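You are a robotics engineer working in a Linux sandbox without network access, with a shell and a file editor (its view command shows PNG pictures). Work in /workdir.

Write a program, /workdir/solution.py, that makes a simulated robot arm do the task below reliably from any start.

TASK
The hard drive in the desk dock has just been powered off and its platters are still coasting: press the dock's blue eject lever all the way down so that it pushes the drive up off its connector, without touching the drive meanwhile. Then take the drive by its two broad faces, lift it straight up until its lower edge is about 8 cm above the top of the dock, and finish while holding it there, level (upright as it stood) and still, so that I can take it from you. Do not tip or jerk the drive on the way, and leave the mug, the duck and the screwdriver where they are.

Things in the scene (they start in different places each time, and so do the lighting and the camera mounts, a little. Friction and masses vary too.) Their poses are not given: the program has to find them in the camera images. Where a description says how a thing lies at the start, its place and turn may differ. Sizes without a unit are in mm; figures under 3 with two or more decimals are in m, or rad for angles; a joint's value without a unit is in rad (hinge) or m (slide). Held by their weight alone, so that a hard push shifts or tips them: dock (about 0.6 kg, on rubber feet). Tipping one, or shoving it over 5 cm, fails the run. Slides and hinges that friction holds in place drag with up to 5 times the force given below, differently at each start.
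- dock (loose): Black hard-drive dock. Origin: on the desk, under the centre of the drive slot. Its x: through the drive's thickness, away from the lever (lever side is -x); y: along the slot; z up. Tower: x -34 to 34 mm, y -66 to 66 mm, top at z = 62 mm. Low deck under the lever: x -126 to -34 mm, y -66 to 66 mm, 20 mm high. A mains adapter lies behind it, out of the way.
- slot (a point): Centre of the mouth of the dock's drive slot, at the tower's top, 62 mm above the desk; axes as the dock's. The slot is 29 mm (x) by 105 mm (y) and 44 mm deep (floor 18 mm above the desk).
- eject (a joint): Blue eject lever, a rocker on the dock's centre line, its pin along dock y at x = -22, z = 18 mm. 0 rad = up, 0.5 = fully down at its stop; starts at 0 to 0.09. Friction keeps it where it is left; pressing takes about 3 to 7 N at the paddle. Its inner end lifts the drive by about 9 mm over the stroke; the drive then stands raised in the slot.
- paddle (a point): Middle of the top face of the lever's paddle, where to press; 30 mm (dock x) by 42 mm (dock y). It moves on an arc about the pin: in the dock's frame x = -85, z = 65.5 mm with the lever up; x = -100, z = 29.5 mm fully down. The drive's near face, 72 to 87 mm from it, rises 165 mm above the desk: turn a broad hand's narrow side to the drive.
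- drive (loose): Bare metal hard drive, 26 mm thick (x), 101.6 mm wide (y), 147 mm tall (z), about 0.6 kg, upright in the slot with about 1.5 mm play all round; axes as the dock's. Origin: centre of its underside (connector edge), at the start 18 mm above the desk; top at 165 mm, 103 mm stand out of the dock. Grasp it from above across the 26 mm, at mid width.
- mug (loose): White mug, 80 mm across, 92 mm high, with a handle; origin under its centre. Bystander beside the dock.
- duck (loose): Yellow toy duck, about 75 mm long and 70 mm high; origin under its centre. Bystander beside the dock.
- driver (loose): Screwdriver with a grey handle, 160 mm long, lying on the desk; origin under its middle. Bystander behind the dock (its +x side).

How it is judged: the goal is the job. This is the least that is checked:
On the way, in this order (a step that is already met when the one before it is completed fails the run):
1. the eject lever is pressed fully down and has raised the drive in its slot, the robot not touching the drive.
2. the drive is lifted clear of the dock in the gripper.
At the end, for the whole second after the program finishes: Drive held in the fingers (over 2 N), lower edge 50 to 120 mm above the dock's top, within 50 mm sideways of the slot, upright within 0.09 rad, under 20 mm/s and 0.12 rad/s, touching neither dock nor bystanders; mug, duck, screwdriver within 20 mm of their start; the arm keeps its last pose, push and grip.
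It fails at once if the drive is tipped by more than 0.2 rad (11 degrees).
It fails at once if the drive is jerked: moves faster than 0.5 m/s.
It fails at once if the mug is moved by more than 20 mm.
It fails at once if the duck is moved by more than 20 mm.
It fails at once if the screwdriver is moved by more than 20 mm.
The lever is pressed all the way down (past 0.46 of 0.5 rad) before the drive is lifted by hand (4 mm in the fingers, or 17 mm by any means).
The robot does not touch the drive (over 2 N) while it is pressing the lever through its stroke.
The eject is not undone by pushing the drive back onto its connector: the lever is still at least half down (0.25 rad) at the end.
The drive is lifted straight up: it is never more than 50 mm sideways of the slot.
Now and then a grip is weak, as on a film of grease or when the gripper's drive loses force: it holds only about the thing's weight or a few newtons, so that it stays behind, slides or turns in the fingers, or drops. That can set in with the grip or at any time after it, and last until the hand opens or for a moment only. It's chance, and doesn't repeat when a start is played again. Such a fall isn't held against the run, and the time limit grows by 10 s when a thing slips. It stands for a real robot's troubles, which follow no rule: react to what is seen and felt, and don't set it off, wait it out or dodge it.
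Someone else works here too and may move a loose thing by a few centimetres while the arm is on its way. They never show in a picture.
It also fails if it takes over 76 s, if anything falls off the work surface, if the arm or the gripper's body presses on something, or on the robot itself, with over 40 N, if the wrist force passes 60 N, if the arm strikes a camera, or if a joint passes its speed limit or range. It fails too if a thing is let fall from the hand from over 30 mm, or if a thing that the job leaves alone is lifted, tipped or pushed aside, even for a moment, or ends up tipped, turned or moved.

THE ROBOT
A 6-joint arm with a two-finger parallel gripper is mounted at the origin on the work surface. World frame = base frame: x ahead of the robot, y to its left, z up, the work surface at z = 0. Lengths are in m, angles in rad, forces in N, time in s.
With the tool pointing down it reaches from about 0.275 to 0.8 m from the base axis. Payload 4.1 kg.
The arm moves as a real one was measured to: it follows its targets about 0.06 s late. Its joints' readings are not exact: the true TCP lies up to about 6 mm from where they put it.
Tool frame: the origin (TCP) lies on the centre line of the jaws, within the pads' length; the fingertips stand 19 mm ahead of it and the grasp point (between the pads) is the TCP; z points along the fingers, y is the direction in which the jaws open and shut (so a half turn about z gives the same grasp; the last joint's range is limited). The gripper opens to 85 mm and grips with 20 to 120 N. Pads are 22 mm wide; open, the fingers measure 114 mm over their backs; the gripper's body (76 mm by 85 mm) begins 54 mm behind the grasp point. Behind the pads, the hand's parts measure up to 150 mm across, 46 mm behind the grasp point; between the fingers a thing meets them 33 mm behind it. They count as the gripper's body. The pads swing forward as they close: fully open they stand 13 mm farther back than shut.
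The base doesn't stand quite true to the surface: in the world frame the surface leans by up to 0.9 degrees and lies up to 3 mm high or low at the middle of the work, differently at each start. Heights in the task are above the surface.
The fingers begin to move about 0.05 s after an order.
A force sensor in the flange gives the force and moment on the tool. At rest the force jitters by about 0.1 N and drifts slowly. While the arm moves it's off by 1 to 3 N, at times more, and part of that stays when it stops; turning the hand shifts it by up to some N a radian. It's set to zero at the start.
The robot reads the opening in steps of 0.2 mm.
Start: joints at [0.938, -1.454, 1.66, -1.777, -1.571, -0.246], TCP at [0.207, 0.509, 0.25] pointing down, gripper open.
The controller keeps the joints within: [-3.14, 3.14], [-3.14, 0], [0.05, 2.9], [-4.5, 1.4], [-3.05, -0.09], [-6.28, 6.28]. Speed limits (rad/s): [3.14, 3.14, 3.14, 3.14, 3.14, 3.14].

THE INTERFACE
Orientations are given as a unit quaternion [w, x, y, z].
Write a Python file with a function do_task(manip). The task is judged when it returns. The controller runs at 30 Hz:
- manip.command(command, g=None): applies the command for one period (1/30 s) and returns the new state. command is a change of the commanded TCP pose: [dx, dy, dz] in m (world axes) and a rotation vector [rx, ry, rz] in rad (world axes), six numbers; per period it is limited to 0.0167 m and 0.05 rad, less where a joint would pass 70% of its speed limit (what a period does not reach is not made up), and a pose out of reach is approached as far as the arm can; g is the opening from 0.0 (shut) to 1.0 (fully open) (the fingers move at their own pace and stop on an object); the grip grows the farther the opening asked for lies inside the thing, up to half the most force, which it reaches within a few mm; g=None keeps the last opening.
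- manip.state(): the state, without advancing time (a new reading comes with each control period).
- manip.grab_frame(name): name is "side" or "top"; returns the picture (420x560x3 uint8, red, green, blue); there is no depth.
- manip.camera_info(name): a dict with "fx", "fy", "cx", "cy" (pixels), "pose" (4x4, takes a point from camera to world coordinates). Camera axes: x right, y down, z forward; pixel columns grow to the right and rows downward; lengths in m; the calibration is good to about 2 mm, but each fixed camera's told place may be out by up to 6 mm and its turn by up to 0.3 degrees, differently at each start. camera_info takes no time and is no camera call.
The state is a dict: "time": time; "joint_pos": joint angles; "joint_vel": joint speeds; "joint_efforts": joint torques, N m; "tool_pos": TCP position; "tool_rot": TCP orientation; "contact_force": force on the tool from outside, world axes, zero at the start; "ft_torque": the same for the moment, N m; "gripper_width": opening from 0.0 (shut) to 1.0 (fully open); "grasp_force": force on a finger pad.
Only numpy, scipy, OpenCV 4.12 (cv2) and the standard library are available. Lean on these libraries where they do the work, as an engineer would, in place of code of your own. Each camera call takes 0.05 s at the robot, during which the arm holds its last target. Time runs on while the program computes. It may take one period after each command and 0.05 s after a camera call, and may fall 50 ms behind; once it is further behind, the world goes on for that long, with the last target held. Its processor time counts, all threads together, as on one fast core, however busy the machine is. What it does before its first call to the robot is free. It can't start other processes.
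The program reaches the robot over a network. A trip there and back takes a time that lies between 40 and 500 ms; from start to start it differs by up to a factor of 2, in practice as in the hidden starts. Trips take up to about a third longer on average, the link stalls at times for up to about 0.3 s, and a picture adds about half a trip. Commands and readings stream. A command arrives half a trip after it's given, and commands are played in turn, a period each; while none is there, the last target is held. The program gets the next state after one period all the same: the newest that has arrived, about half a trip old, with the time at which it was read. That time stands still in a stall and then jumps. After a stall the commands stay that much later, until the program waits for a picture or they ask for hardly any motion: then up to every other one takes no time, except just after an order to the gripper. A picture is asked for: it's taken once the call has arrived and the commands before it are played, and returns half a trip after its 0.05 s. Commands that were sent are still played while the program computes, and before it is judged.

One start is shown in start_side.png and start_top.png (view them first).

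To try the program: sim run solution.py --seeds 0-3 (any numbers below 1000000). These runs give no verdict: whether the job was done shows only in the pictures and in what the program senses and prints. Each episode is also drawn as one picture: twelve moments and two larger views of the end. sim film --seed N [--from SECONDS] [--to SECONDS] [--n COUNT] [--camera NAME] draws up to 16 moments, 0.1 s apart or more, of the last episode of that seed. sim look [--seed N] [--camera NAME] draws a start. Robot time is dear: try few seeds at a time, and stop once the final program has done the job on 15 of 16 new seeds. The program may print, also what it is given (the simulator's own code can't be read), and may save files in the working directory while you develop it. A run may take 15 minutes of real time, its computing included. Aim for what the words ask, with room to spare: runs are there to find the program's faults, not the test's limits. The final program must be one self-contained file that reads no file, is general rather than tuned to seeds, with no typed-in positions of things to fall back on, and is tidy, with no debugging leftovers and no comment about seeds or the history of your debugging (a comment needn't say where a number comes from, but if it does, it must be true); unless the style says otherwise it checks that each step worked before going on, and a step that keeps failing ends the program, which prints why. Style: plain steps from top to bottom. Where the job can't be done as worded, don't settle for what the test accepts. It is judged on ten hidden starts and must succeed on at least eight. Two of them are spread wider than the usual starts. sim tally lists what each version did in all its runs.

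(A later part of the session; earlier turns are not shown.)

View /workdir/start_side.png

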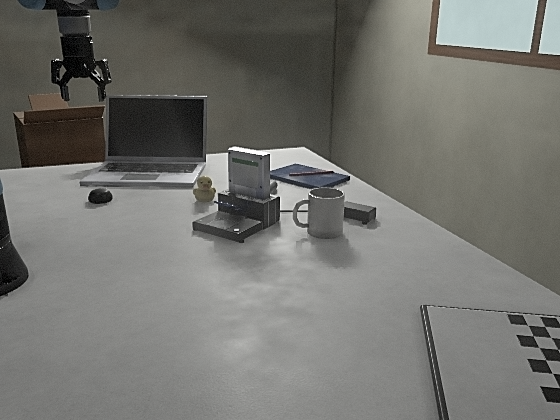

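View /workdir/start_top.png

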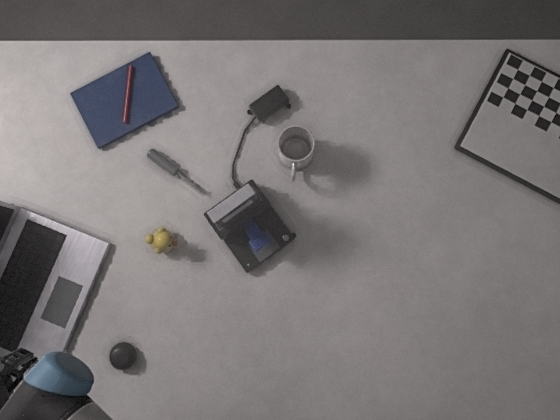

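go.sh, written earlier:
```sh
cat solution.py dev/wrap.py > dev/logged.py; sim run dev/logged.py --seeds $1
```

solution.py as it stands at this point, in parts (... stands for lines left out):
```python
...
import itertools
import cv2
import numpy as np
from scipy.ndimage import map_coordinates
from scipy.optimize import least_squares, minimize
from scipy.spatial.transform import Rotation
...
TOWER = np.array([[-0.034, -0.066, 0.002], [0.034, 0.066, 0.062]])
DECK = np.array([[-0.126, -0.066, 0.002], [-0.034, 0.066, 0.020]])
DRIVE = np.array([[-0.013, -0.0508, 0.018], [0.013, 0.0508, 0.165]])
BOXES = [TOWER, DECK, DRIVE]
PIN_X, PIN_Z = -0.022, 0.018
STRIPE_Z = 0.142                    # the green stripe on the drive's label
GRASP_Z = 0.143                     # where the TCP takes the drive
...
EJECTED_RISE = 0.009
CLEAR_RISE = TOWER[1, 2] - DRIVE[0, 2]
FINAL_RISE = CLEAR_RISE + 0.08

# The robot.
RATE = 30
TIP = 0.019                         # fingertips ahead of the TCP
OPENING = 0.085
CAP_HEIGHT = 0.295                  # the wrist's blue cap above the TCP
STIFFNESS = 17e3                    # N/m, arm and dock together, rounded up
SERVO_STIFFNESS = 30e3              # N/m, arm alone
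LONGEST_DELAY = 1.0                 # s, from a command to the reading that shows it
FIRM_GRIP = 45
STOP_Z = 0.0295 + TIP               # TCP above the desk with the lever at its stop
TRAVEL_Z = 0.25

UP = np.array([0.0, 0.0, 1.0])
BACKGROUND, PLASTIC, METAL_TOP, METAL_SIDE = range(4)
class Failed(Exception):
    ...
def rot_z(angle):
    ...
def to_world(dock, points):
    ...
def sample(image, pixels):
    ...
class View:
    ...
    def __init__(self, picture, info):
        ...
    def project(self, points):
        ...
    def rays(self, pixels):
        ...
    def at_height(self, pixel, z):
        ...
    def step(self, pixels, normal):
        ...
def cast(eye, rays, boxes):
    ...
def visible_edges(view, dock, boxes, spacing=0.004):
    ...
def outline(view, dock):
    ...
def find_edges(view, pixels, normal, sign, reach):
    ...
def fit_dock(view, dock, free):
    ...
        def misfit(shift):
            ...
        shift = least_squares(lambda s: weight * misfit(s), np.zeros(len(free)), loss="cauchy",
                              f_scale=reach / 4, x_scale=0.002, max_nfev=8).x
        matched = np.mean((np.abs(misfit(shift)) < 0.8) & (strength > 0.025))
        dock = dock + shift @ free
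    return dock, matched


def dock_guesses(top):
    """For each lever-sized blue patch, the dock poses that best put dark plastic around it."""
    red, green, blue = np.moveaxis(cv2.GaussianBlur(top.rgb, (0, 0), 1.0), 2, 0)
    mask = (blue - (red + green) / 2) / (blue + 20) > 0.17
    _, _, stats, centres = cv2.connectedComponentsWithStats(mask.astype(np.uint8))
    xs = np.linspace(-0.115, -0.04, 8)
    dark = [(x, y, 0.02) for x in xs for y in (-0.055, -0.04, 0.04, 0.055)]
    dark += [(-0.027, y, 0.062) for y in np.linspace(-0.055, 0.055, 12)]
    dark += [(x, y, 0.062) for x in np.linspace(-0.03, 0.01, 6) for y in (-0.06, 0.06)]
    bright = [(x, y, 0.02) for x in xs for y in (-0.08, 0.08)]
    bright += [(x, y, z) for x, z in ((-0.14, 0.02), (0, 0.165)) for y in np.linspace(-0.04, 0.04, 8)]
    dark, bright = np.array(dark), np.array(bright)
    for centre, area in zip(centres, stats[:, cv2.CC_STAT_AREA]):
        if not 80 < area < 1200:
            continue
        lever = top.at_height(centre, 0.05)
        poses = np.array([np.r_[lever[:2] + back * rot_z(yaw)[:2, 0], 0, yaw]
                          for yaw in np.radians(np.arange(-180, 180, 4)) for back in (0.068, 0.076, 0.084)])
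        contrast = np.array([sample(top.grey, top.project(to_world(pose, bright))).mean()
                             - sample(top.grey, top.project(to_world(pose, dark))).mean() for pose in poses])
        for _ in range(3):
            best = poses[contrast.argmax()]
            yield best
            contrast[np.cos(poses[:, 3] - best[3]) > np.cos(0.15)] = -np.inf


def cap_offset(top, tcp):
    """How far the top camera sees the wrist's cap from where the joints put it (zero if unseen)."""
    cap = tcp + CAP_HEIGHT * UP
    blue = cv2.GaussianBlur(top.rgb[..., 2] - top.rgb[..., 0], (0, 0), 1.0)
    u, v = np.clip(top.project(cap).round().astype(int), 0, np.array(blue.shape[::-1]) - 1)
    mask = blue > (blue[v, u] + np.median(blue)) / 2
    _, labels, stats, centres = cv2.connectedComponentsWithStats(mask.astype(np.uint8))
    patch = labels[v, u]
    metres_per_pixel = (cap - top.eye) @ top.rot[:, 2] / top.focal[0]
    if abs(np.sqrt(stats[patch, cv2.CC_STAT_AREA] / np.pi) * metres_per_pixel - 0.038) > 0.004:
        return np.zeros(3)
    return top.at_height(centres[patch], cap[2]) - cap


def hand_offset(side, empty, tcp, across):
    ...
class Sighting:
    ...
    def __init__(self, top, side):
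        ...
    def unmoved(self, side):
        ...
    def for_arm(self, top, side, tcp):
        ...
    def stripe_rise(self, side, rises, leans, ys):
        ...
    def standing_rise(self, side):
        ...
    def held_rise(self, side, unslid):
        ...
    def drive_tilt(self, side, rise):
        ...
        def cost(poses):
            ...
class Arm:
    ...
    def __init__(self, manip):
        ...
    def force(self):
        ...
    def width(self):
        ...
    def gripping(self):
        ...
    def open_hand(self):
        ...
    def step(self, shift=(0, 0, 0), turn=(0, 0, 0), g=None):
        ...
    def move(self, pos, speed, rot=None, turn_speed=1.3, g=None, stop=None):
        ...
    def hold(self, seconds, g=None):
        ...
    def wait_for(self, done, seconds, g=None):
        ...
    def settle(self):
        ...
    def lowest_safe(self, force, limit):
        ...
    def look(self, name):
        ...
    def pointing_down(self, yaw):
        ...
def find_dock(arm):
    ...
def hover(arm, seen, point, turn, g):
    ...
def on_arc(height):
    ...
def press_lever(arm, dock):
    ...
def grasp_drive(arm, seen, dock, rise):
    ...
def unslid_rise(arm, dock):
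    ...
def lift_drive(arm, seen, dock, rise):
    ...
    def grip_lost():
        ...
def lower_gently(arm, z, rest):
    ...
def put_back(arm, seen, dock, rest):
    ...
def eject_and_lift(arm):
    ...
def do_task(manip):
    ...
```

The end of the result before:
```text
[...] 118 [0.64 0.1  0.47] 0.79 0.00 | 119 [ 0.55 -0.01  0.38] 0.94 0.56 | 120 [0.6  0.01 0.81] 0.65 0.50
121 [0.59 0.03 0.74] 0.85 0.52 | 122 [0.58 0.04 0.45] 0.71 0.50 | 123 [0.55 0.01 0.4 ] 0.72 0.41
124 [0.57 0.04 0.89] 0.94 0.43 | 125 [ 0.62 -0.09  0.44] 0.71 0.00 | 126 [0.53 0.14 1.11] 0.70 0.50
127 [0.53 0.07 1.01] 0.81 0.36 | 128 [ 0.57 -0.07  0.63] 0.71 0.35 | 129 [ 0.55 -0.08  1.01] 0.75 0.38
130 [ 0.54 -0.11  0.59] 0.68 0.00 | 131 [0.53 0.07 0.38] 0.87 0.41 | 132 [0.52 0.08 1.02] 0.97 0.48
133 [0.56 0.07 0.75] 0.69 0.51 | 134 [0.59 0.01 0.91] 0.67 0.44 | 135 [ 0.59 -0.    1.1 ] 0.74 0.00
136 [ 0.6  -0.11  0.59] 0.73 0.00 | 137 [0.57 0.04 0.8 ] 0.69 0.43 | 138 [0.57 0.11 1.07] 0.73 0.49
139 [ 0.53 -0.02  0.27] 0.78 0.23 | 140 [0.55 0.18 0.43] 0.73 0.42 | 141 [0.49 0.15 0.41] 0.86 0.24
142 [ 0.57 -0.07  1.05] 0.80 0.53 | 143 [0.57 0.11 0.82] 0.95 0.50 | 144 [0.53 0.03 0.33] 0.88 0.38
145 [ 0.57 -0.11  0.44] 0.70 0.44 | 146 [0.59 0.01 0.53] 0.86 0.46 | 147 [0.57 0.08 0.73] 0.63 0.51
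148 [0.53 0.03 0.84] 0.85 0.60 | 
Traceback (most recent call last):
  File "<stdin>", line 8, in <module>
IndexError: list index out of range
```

```bash
cd /workdir; python3 - <<'E'
import pickle
from solution import *
ims=[]
for s in (149,107,113,120,147,100):
    im=cv2.imread(f'looks/top_{s}.png'); r,g,b=np.moveaxis(cv2.GaussianBlur(im[...,::-1].astype(np.float32),(0,0),1),2,0)
    m=(b-(r+g)/2)/(b+20)
    ims.append(np.vstack([im[100:320,170:400],np.dstack([np.clip(m*600,0,255).astype(np.uint8)]*3)[100:320,170:400]])); print(s,m[100:320,170:400].max(),np.median(m))
cv2.imwrite('pics/z.png',cv2.resize(np.hstack(ims),None,fx=1.5,fy=1.5))
E
```

View /workdir/pics/z.png

```text
149 0.25103274 -0.008780437
107 0.4397758 -0.02904597
113 0.3847437 -0.015623404
120 0.45500302 -0.01972986
147 0.37257764 0.0026944273
100 0.3755224 -0.03687187
```

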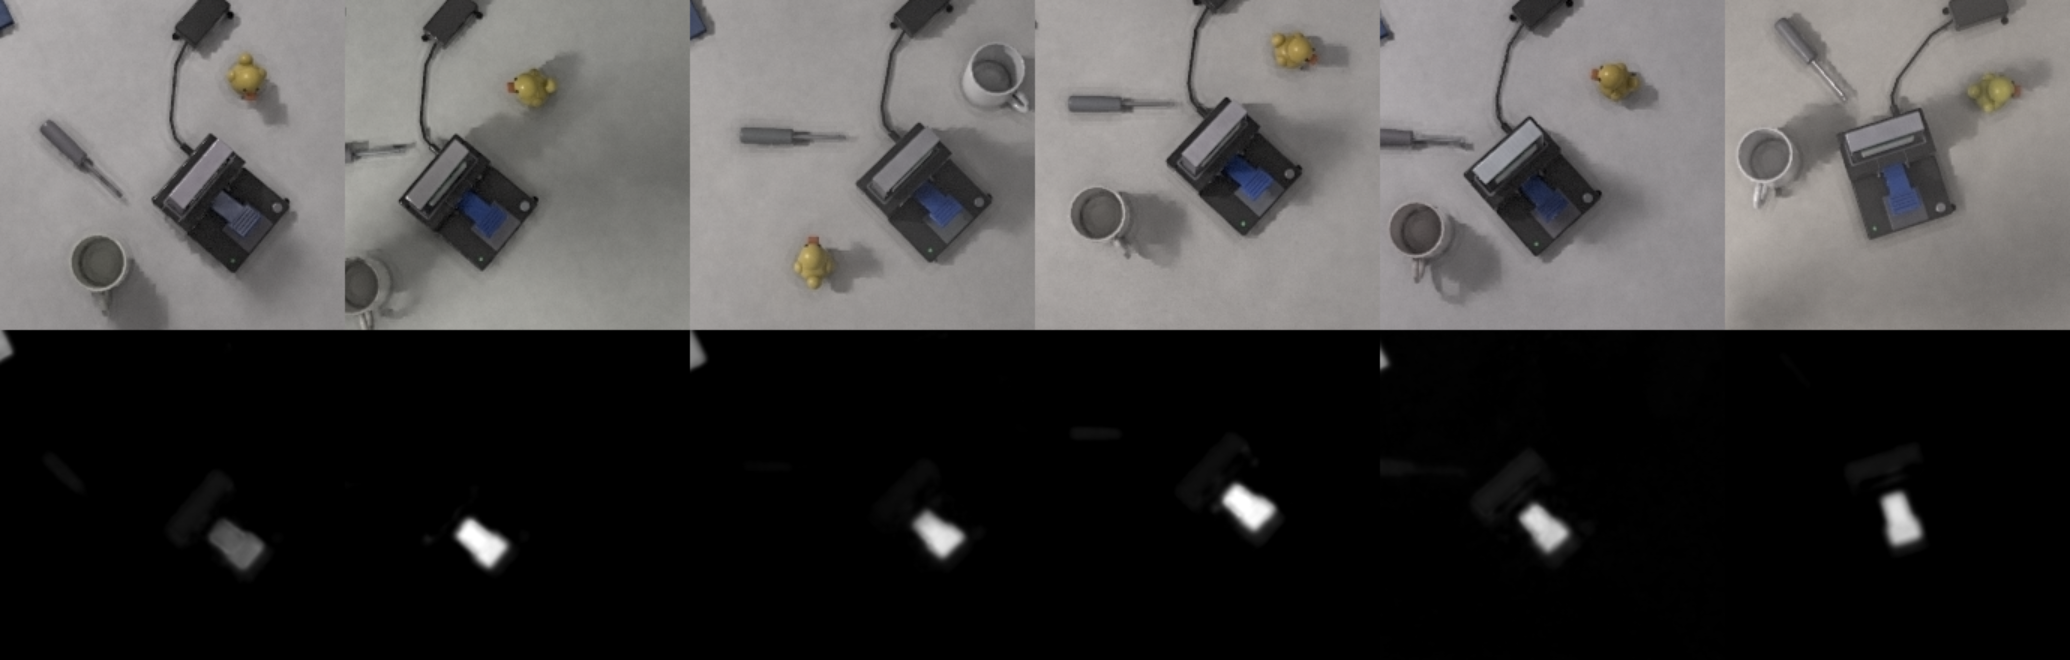

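```bash
cd /workdir; python3 - <<'E'
s=open('solution.py').read()
def between(a,b,new):
    global s
    i=s.index(a); j=s.index(b,i); s=s[:i]+new+s[j:]
between("def dock_guesses","def cap_offset",'''def dock_guesses(top):
    """Rough dock poses around the darkest dock-sized patches: dark plastic, bright desk and drive."""
    xs = np.linspace(-0.118, -0.04, 8)
    dark = [(x, y, 0.02) for x in xs for y in (-0.058, -0.04, 0.04, 0.058)]
    dark += [(x, y, z) for x, z in ((-0.027, 0.062), (-0.12, 0.02)) for y in np.linspace(-0.055, 0.055, 12)]
    dark += [(x, y, 0.062) for x in np.linspace(-0.03, 0.03, 6) for y in (-0.06, 0.06)]
    bright = [(x, y, 0.02) for x in np.linspace(-0.118, 0.025, 10) for y in (-0.08, 0.08)]
    bright += [(x, y, z) for x, z in ((-0.137, 0.02), (0.048, 0.062), (-0.005, 0.165), (0.005, 0.165))
               for y in np.linspace(-0.045, 0.045, 8)]
    points = np.array(dark + bright)
    weights = np.r_[np.full(len(dark), -1 / len(dark)), np.full(len(bright), 1 / len(bright))]

    radius = 0.07 * top.focal[0] / top.eye[2]
    darkness = cv2.GaussianBlur(top.grey, (0, 0), radius) - cv2.GaussianBlur(top.grey, (0, 0), radius / 2)
    nudges = np.array(list(itertools.product(*[np.arange(-0.028, 0.029, 0.007)] * 2, [0])))
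    guesses = []
    for _ in range(4):
        pixel = cv2.minMaxLoc(darkness)[3]
        cv2.circle(darkness, pixel, int(2 * radius), -1.0, cv2.FILLED)
        middle = top.at_height(np.array(pixel), 0.03) * [1, 1, 0]
        for yaw in np.radians(np.arange(-180, 180, 5)):
            origins = middle + 0.055 * rot_z(yaw)[:, 0] + nudges
            contrast = sample(top.grey, top.project(points @ rot_z(yaw).T + origins[:, None])) @ weights
            guesses.append((contrast.max(), np.r_[origins[contrast.argmax()], yaw]))
    for _ in range(8):
        best = max(guesses, key=lambda guess: guess[0])[1]
        yield best
        guesses = [(contrast, pose) for contrast, pose in guesses
                   if np.cos(pose[3] - best[3]) < np.cos(0.15) or np.linalg.norm((pose - best)[:2]) > 0.04]


''')
open('solution.py','w').write(s)
E
python3 - <<'E'
import pickle,time,glob
import solution as So
from solution import *
np.set_printoptions(precision=2,suppress=True)
i=pickle.load(open('data/g_1799223853588.pkl','rb'))['top_i']
for n,s in enumerate(list(range(2,26))+list(range(100,160))):
    top=View(cv2.imread(f'looks/top_{s}.png')[...,::-1],i); t=time.time()
    r=sorted([fit_dock(top,g,np.eye(4))+(k,) for k,g in enumerate(dock_guesses(top))],key=lambda a:-round(a[1],1))
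    print(s,r[0][0],'%.2f'%r[0][1],r[0][2],'%.2f'%max([a[1] for a in r if abs(a[0][3]-r[0][0][3])>.1]+[0]),end=' | ' if n%3<2 else '\n')
print(time.time()-t)
np.set_printoptions(precision=4)
for f in glob.glob('data/r_*'):
    L,P=pickle.load(open(f,'rb')); S=Sighting(View(*P[0][2:4]),View(*P[1][2:4]))
E
```

```text
2 [ 0.53  0.1  -0.03  0.3 ] 0.94 0 0.50 | 3 [ 0.52  0.02 -0.03  0.72] 0.98 1 0.57 | 4 [ 0.62  0.02 -0.03  0.3 ] 0.78 0 0.34
5 [ 0.61  0.03 -0.03  0.49] 0.95 1 0.64 | 6 [ 0.61 -0.04 -0.02  0.55] 0.88 0 0.39 | 7 [ 0.6   0.03 -0.01  0.41] 0.90 0 0.53
8 [ 0.56  0.17 -0.02  0.88] 0.81 0 0.52 | 9 [ 0.59  0.02 -0.03  0.92] 0.91 1 0.55 | 10 [ 0.56 -0.08 -0.03  0.34] 0.71 4 0.49
11 [ 0.52  0.04 -0.03  0.28] 0.96 0 0.40 | 12 [ 0.52  0.06 -0.03  0.38] 0.95 0 0.49 | 13 [ 0.56  0.11 -0.03  0.48] 0.98 0 0.50
14 [ 0.56  0.09 -0.03  0.96] 0.97 0 0.57 | 15 [ 0.56  0.12 -0.03  0.27] 0.98 0 0.54 | 16 [ 0.5  -0.03 -0.02  0.56] 0.74 0 0.58
17 [ 0.55 -0.09 -0.03  0.53] 0.82 1 0.49 | 18 [ 0.57  0.   -0.04  0.29] 0.99 3 0.37 | 19 [ 0.59  0.03 -0.03  0.29] 0.90 0 0.59
20 [ 0.54  0.14 -0.03  0.69] 0.77 0 0.53 | 21 [ 0.55  0.06 -0.01  0.33] 0.85 0 0.48 | 22 [0.58 0.03 0.   0.81] 0.83 1 0.48
23 [ 0.57  0.09 -0.05  0.31] 0.99 0 0.49 | 24 [ 0.5   0.07 -0.02  0.65] 0.98 0 0.44 | 25 [ 0.58 -0.04 -0.04  0.58] 0.98 2 0.44
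100 [ 0.6   0.04 -0.03  0.3 ] 0.98 1 0.52 | 101 [ 0.59  0.   -0.    0.73] 0.94 0 0.51 | 102 [ 0.51 -0.04 -0.04  0.52] 0.97 2 0.57
103 [ 0.59  0.01 -0.02  0.98] 0.94 0 0.49 | 104 [ 0.58  0.13 -0.01  0.35] 0.94 0 0.61 | 105 [0.57 0.05 0.   0.66] 0.99 0 0.57
106 [ 0.62  0.03 -0.02  0.67] 0.98 0 0.60 | 107 [ 0.55  0.13 -0.04  0.87] 0.98 0 0.51 | 108 [0.58 0.11 0.   0.51] 0.95 0 0.54
109 [ 0.56  0.04 -0.02  0.49] 0.92 0 0.46 | 110 [ 0.59  0.04 -0.01  0.67] 0.96 0 0.62 | 111 [ 0.52  0.05 -0.04  0.82] 0.96 0 0.53
112 [ 0.57  0.1  -0.02  0.25] 0.96 0 0.53 | 113 [ 0.56 -0.04 -0.03  0.77] 0.81 1 0.47 | 114 [ 0.56 -0.1  -0.02  0.82] 0.74 0 0.54
115 [ 0.61 -0.01 -0.    0.96] 0.89 0 0.59 | 116 [ 0.55  0.17 -0.01  1.09] 0.89 0 0.52 | 117 [ 0.51 -0.07 -0.02  0.55] 0.97 1 0.53
118 [ 0.65  0.1  -0.03  0.46] 0.94 0 0.29 | 119 [ 0.55 -0.01 -0.01  0.37] 0.95 1 0.55 | 120 [ 0.6   0.01 -0.04  0.8 ] 0.98 0 0.61
121 [ 0.59  0.03 -0.02  0.74] 0.97 0 0.44 | 122 [0.58 0.03 0.02 0.44] 0.82 0 0.43 | 123 [ 0.55  0.01 -0.04  0.4 ] 0.98 0 0.41
124 [ 0.57  0.04 -0.01  0.89] 0.95 0 0.62 | 125 [ 0.49  0.57  0.06 -0.34] 0.48 3 0.33 | 126 [ 0.54  0.15 -0.03  1.09] 0.97 0 0.53
127 [ 0.53  0.07 -0.03  1.  ] 0.97 2 0.44 | 128 [ 0.58 -0.08 -0.08  0.58] 0.69 1 0.50 | 129 [ 0.55 -0.08 -0.03  1.02] 0.85 1 0.48
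130 [ 0.54 -0.12 -0.04  0.58] 0.91 0 0.46 | 131 [ 0.53  0.07 -0.02  0.37] 0.94 2 0.30 | 132 [ 0.52  0.08 -0.01  1.01] 0.97 0 0.45
133 [ 0.56  0.08 -0.03  0.75] 0.87 5 0.35 | 134 [ 0.6   0.01 -0.03  0.9 ] 0.96 0 0.54 | 135 [ 0.59 -0.01 -0.03  1.09] 0.87 0 0.54
136 [ 0.6  -0.12 -0.04  0.56] 0.68 1 0.57 | 137 [ 0.58  0.04 -0.04  0.79] 0.95 0 0.53 | 138 [ 0.58  0.11 -0.03  1.06] 0.98 0 0.61
139 [ 0.53 -0.02 -0.04  0.26] 0.94 1 0.48 | 140 [ 0.55  0.18 -0.01  0.43] 0.81 0 0.60 | 141 [ 0.49  0.16 -0.01  0.41] 0.89 0 0.49
142 [ 0.57 -0.07 -0.01  1.06] 0.88 1 0.52 | 143 [ 0.57  0.11 -0.01  0.82] 0.95 2 0.51 | 144 [ 0.54  0.03 -0.02  0.33] 0.95 0 0.41
145 [ 0.57 -0.11 -0.    0.44] 0.67 1 0.45 | 146 [ 0.59  0.01 -0.01  0.53] 0.87 5 0.42 | 147 [ 0.58  0.08 -0.03  0.72] 0.98 0 0.51
148 [ 0.53  0.03 -0.02  0.84] 0.97 0 0.59 | 149 [ 0.55 -0.02 -0.02  0.85] 0.98 0 0.61 | 150 [ 0.54  0.03 -0.01  0.51] 0.98 0 0.49
151 [ 0.54 -0.06 -0.07  0.79] 0.77 2 0.49 | 152 [ 0.56  0.05 -0.03  0.73] 0.98 0 0.59 | 153 [ 0.54  0.12 -0.05  0.95] 0.98 0 0.50
154 [ 0.49  0.13 -0.01  0.39] 0.95 0 0.57 | 155 [ 0.52  0.03 -0.01  0.78] 0.97 1 0.54 | 156 [ 0.6  -0.02 -0.03  0.33] 0.92 1 0.30
157 [ 0.52  0.1  -0.03  0.4 ] 0.96 4 0.46 | 158 [ 0.53  0.12 -0.    0.75] 0.97 0 0.49 | 159 [ 0.5  -0.01 -0.03  0.5 ] 0.92 0 0.58
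0.40318751335144043
dock [0.498  0.2155 0.     1.0508] [ 0.0093 -0.0021 -0.0065  0.    ] 0.8956521739130435 0.9027777777777778
dock [ 0.6088 -0.0373  0.      0.57  ] [ 0.0012 -0.0005  0.0055  0.    ] 0.8210526315789474 0.75
dock [0.4985 0.0412 0.     0.7503] [-0.0007  0.0002 -0.0072  0.    ] 0.9797979797979798 0.6431924882629108
dock [0.5939 0.0562 0.     0.439 ] [-0.0039  0.0015  0.0025  0.    ] 0.8585858585858586 0.8301886792452831
dock [ 0.5436 -0.0793  0.      0.3733] [-0.001   0.0003  0.0068  0.    ] 0.8743455497382199 0.7877358490566038
dock [0.6214 0.0407 0.     0.3199] [ 0.0015 -0.0005  0.0016  0.    ] 0.8080808080808081 0.7089201877934272
dock [0.5092 0.0615 0.     0.2827] [ 0.0064 -0.0017  0.0025  0.    ] 0.9696969696969697 0.7793427230046949
dock [0.5451 0.1629 0.     0.9183] [ 0.0004 -0.0001 -0.0046  0.    ] 0.9782608695652174 0.8598130841121495
dock [0.596  0.0297 0.     0.4858] [-0.0001  0.      0.0015  0.    ] 0.9802371541501976 0.8113207547169812
dock [ 0.6088 -0.0373  0.      0.57  ] [ 0.0012 -0.0005  0.0055  0.    ] 0.8210526315789474 0.75
dock [0.5939 0.0562 0.     0.439 ] [-0.0039  0.0015  0.0025  0.    ] 0.8585858585858586 0.8301886792452831
dock [0.5949 0.0251 0.     0.9071] [-0.0102  0.0037 -0.0029  0.    ] 0.8072916666666666 0.8785046728971962
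dock [0.5258 0.1016 0.     0.3273] [-0.0038  0.0011  0.0012  0.    ] 0.9595959595959596 0.7699530516431925
```

```bash
cd /workdir; cat > dev/ov.py <<'E'
import pickle,sys; sys.path.insert(0,'.')
from solution import *
np.set_printoptions(precision=3,suppress=True)
i=pickle.load(open('data/g_1799223853588.pkl','rb'))['top_i']
ims=[]
for s,xy in ((125,(.62,-.09)),(128,(.57,-.07)),(136,(.6,-.11)),(145,(.57,-.11)),(151,(.54,-.06)),(114,(.56,-.1))):
    v=View(cv2.imread(f'looks/top_{s}.png')[...,::-1],i); G=list(dock_guesses(v))
    r=[fit_dock(v,g,np.eye(4)) for g in G]; print(s,[(g[[0,1,3]],round(a[1],2)) for g,a in zip(G,r)])
    d=max(r,key=lambda a:a[1])[0]; k=5
    u=v.project(np.array([xy[0]-.04,xy[1]-.02,.07])).astype(int)-65
    cr=cv2.resize((255*(v.rgb[u[1]:u[1]+130,u[0]:u[0]+130]/255)**.7).astype(np.uint8),None,fx=k,fy=k,interpolation=cv2.INTER_CUBIC)
    p,n,sg=outline(v,d)
    for q,ss in zip((v.project(to_world(d,p))-u+.5)*k-.5,sg): cv2.circle(cr,tuple(q.round().astype(int)),1,(255,0,0) if ss else (0,255,0),-1)
    ims.append(cr)
cv2.imwrite('pics/z.png',np.vstack([np.hstack(ims[:3]),np.hstack(ims[3:])])[...,::-1])
E
python3 dev/ov.py
```

View /workdir/pics/z.png

```text
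125 [(array([0.838, 0.449, 0.524]), np.float64(0.31)), (array([0.835, 0.447, 0.349]), np.float64(0.33)), (array([0.755, 0.469, 2.094]), np.float64(0.26)), (array([ 0.479,  0.587, -0.349]), np.float64(0.48)), (array([0.825, 0.471, 0.698]), np.float64(0.33)), (array([0.741, 0.471, 2.269]), np.float64(0.26)), (array([0.764, 0.48 , 1.92 ]), np.float64(0.25)), (array([0.734, 0.471, 2.443]), np.float64(0.18))]
128 [(array([ 0.502,  0.608, -0.262]), np.float64(0.42)), (array([ 0.574, -0.068,  0.611]), np.float64(0.69)), (array([ 0.499,  0.592, -0.436]), np.float64(0.41)), (array([ 0.504,  0.624, -0.087]), np.float64(0.39)), (array([0.489, 0.667, 1.222]), np.float64(0.5)), (array([ 0.579, -0.084,  0.436]), np.float64(0.69)), (array([ 0.463, -0.153, -2.531]), np.float64(0.43)), (array([0.49 , 0.648, 0.087]), np.float64(0.4))]
136 [(array([ 0.502,  0.609, -0.262]), np.float64(0.57)), (array([ 0.599, -0.112,  0.611]), np.float64(0.68)), (array([ 0.499,  0.6  , -0.436]), np.float64(0.57)), (array([ 0.483, -0.181, -2.705]), np.float64(0.46)), (array([ 0.488, -0.196, -2.531]), np.float64(0.44)), (array([0.847, 0.468, 0.524]), np.float64(0.32)), (array([0.5  , 0.673, 1.134]), np.float64(0.5)), (array([ 0.597, -0.114,  0.436]), np.float64(0.68))]
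145 [(array([0.808, 0.454, 0.524]), np.float64(0.31)), (array([ 0.569, -0.112,  0.436]), np.float64(0.67)), (array([0.805, 0.453, 0.349]), np.float64(0.31)), (array([0.719, 0.482, 2.094]), np.float64(0.24)), (array([ 0.447, -0.161, -2.793]), np.float64(0.45)), (array([0.704, 0.476, 2.269]), np.float64(0.23)), (array([ 0.451, -0.177, -2.618]), np.float64(0.32)), (array([0.795, 0.469, 0.698]), np.float64(0.32))]
151 [(array([ 0.433, -0.153, -2.356]), np.float64(0.49)), (array([ 0.427, -0.146, -2.531]), np.float64(0.49)), (array([ 0.539, -0.054,  0.785]), np.float64(0.77)), (array([0.842, 0.443, 0.524]), np.float64(0.33)), (array([0.846, 0.441, 0.349]), np.float64(0.33)), (array([ 0.447, -0.166, -2.182]), np.float64(0.48)), (array([ 0.525, -0.153, -0.785]), np.float64(0.47)), (array([0.767, 0.47 , 2.094]), np.float64(0.31))]
114 [(array([ 0.558, -0.099,  0.873]), np.float64(0.74)), (array([0.854, 0.45 , 0.524]), np.float64(0.3)), (array([0.851, 0.448, 0.349]), np.float64(0.31)), (array([ 0.548, -0.208, -0.785]), np.float64(0.54)), (array([ 0.558, -0.106,  0.698]), np.float64(0.75)), (array([ 0.456, -0.208, -2.356]), np.float64(0.52)), (array([0.841, 0.458, 0.698]), np.float64(0.35)), (array([0.776, 0.472, 2.007]), np.float64(0.33))]
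```

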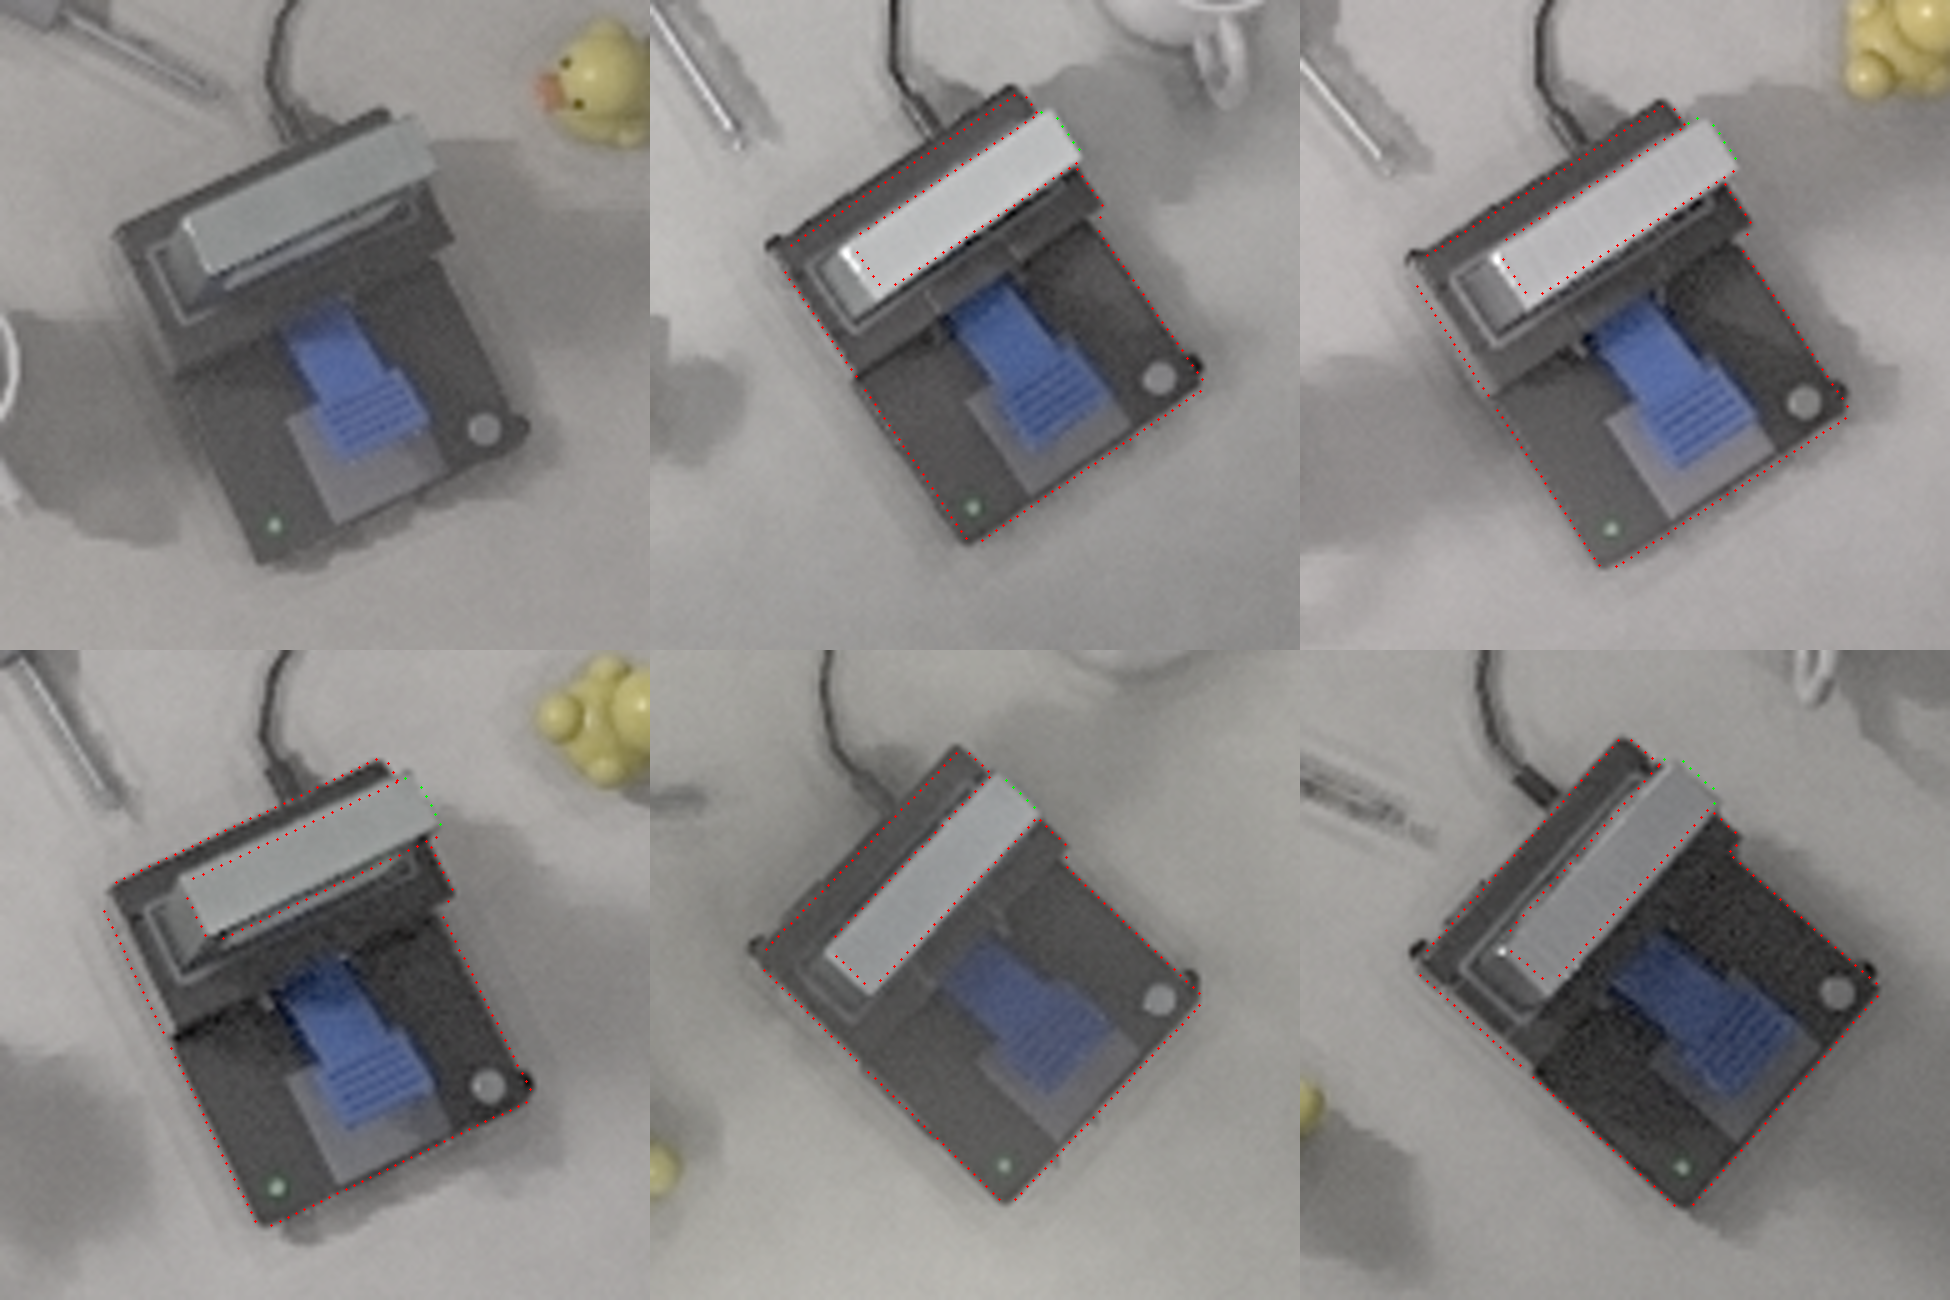

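```bash
cd /workdir; python3 - <<'E'
s=open('solution.py').read()
def between(a,b,new):
    global s
    i=s.index(a); j=s.index(b,i); s=s[:i]+new+s[j:]
between("    guesses = []\n","def cap_offset",'''    yaws = np.radians(np.arange(-180, 180, 5))
    for _ in range(6):
        pixel = cv2.minMaxLoc(darkness)[3]
        cv2.circle(darkness, pixel, int(2 * radius), -1.0, cv2.FILLED)
        middle = top.at_height(np.array(pixel), 0.03) * [1, 1, 0]
        if not REACH[0] < np.linalg.norm(middle) < REACH[1]:
            continue
        origins = np.array([middle + 0.055 * rot_z(yaw)[:, 0] + nudges for yaw in yaws])
        contrast = np.array([sample(top.grey, top.project(points @ rot_z(yaw).T + row[:, None])) @ weights
                             for yaw, row in zip(yaws, origins)])
        for _ in range(5):
            turn, nudge = np.unravel_index(contrast.argmax(), contrast.shape)
            yield np.r_[origins[turn, nudge], yaws[turn]]
            contrast[np.cos(yaws - yaws[turn]) > np.cos(0.2)] = -np.inf


''')
s=s.replace("OPENING = 0.085\n","OPENING = 0.085\nREACH = (0.275, 0.8)\n")
open('solution.py','w').write(s)
E
python3 - <<'E'
import pickle,time,glob
from solution import *
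np.set_printoptions(precision=2,suppress=True)
i=pickle.load(open('data/g_1799223853588.pkl','rb'))['top_i']
for n,s in enumerate(list(range(2,26))+list(range(100,160))):
    top=View(cv2.imread(f'looks/top_{s}.png')[...,::-1],i); t=time.time()
    r=sorted([fit_dock(top,g,np.eye(4))+(k,) for k,g in enumerate(dock_guesses(top))],key=lambda a:-round(a[1],2))
    if r[0][1]<.8 or not .2<r[0][0][3]<1.2: print(s,r[0][0],'%.2f'%r[0][1],r[0][2],'%.2f'%max([a[1] for a in r if abs(a[0][3]-r[0][0][3])>.1]+[0]))
print(time.time()-t)
E
sh dev/go.sh 125,136,149,126 | grep -v "^      "
```

```text
10 [ 0.56 -0.08 -0.03  0.34] 0.71 6 0.55
16 [ 0.5  -0.03 -0.02  0.56] 0.74 0 0.58
20 [ 0.54  0.14 -0.03  0.69] 0.77 0 0.53
114 [ 0.56 -0.1  -0.02  0.82] 0.74 0 0.56
128 [ 0.58 -0.08 -0.08  0.58] 0.69 15 0.54
136 [ 0.6  -0.11 -0.01  0.59] 0.73 14 0.57
145 [ 0.57 -0.11 -0.    0.44] 0.67 5 0.47
151 [ 0.54 -0.06 -0.07  0.79] 0.77 11 0.49
0.7125258445739746
seed 125: ran (29.69 s, 0.83 s of it while the program computed)
  peaks (forces smoothed over 0.04 s; joint_speed as a share of its limit): {'wrist_N': 34.64, 'joint_speed': 0.35}
  printed:
    dock [ 0.5923 -0.0753  0.      0.4089] [ 0.003  -0.0013  0.      0.    ] 0.8526315789473684 0.6367924528301887
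    unmoved 0.9074074074074074
    align [0.0059 0.0015 0.     0.    ] -0.0008445117246302966
    press -0.0012552220065209507 20.0 82 [-8.1087  1.9349 22.2887] 12.3417
    unmoved 0.9814814814814815
    align [0.0047 0.0021 0.     0.    ] -0.00022095067718062007
    unmoved 0.9722222222222222
    grasp [-0.  0.  0.] [-0.137   0.1347  1.5547] 0.025308899297423887 57.3885440826416 23.6083
    test 0.012500000000000153 59.24462914466858
    top 0.00199999999999996 59.23983156681061 28.1583
    The drive is out and held for you.
    data/r_225158562.pkl
seed 136: ran (30.14 s, 0.86 s of it while the program computed)
  peaks (forces smoothed over 0.04 s; joint_speed as a share of its limit): {'wrist_N': 33.41, 'joint_speed': 0.34}
  printed:
    dock [ 0.5781 -0.1002  0.      0.5719] [ 0.0045 -0.0018 -0.0021  0.    ] 0.9015544041450777 0.8349056603773585
    unmoved 0.9545454545454546
    align [-0.0002 -0.0043  0.      0.    ] -0.0022940995740809212
    press -0.0010871137102304446 20.0 67 [-7.7149  1.9435 20.8618] 12.55
    unmoved 1.0
    align [ 0.0001 -0.0031 -0.      0.    ] -0.0033987406978001878
    unmoved 1.0
    grasp [-0.0007  0.      0.    ] [0.1743 0.031  0.9503] 0.025308899297423887 58.58901500701904 24.225
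    test 0.013000000000000102 59.11472797393799
    top 0.0014999999999999597 59.11824882030487 28.6833
    The drive is out and held for you.
    data/r_225163398.pkl
seed 149: ran (31.04 s, 1.03 s of it while the program computed)
  peaks (forces smoothed over 0.04 s; joint_speed as a share of its limit): {'wrist_N': 34.41, 'joint_speed': 0.34}
  printed:
    dock [0.5336 0.005  0.     0.8675] [ 0.0052 -0.0017  0.0008  0.    ] 0.9813084112149533 0.8873239436619719
    unmoved 1.0
    align [0.0052 0.0025 0.     0.    ] -0.0011803989673163093
    press -0.002658527228370962 21.874030345501453 79 [-6.6458 -0.4352 24.8663] 13.425
    unmoved 1.0
    align [0.0044 0.0037 0.     0.    ] -0.0008044655632887519
    unmoved 1.0
    grasp [ 0. -0. -0.] [-0.1303 -0.0543  1.7366] 0.025308899297423887 58.21836233139038 24.9167
    test 0.013999999999999988 58.81123960018158
    top 0.0004999999999999588 58.73386859893799 29.5583
    The drive is out and held for you.
    data/r_225161007.pkl
seed 126: ran (31.3 s, 1.19 s of it while the program computed)
  peaks (forces smoothed over 0.04 s; joint_speed as a share of its limit): {'wrist_N': 34.61, 'joint_speed': 0.34}
  printed:
    dock [0.5113 0.1522 0.     1.0867] [-0.0048  0.0013  0.0015  0.    ] 0.9043478260869565 0.8703703703703703
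    unmoved 0.9621212121212122
    align [0.0004 0.0037 0.     0.    ] -0.001371205516274259
    press 0.00012303352982442894 20.0 80 [-5.6171 -1.205  24.5241] 13.3583
    unmoved 0.8712121212121212
    align [-0.0004  0.0049  0.      0.    ] -0.0005602195509328946
    unmoved 0.8636363636363636
    grasp [-0.0001  0.      0.    ] [-1.311   0.23    2.3552] 0.025308899297423887 51.527087688446045 24.95
    test 0.01300000000000007 59.19849157333374
    top 0.0014999999999999597 59.21364963054657 29.7667
    The drive is out and held for you.
    data/r_225161688.pkl
seed 125 drawn, picture: /workdir/pics/film_21_125.png
seed 126 drawn, picture: /workdir/pics/film_21_126.png
seed 136 drawn, picture: /workdir/pics/film_21_136.png
seed 149 drawn, picture: /workdir/pics/film_21_149.png
4 run
```

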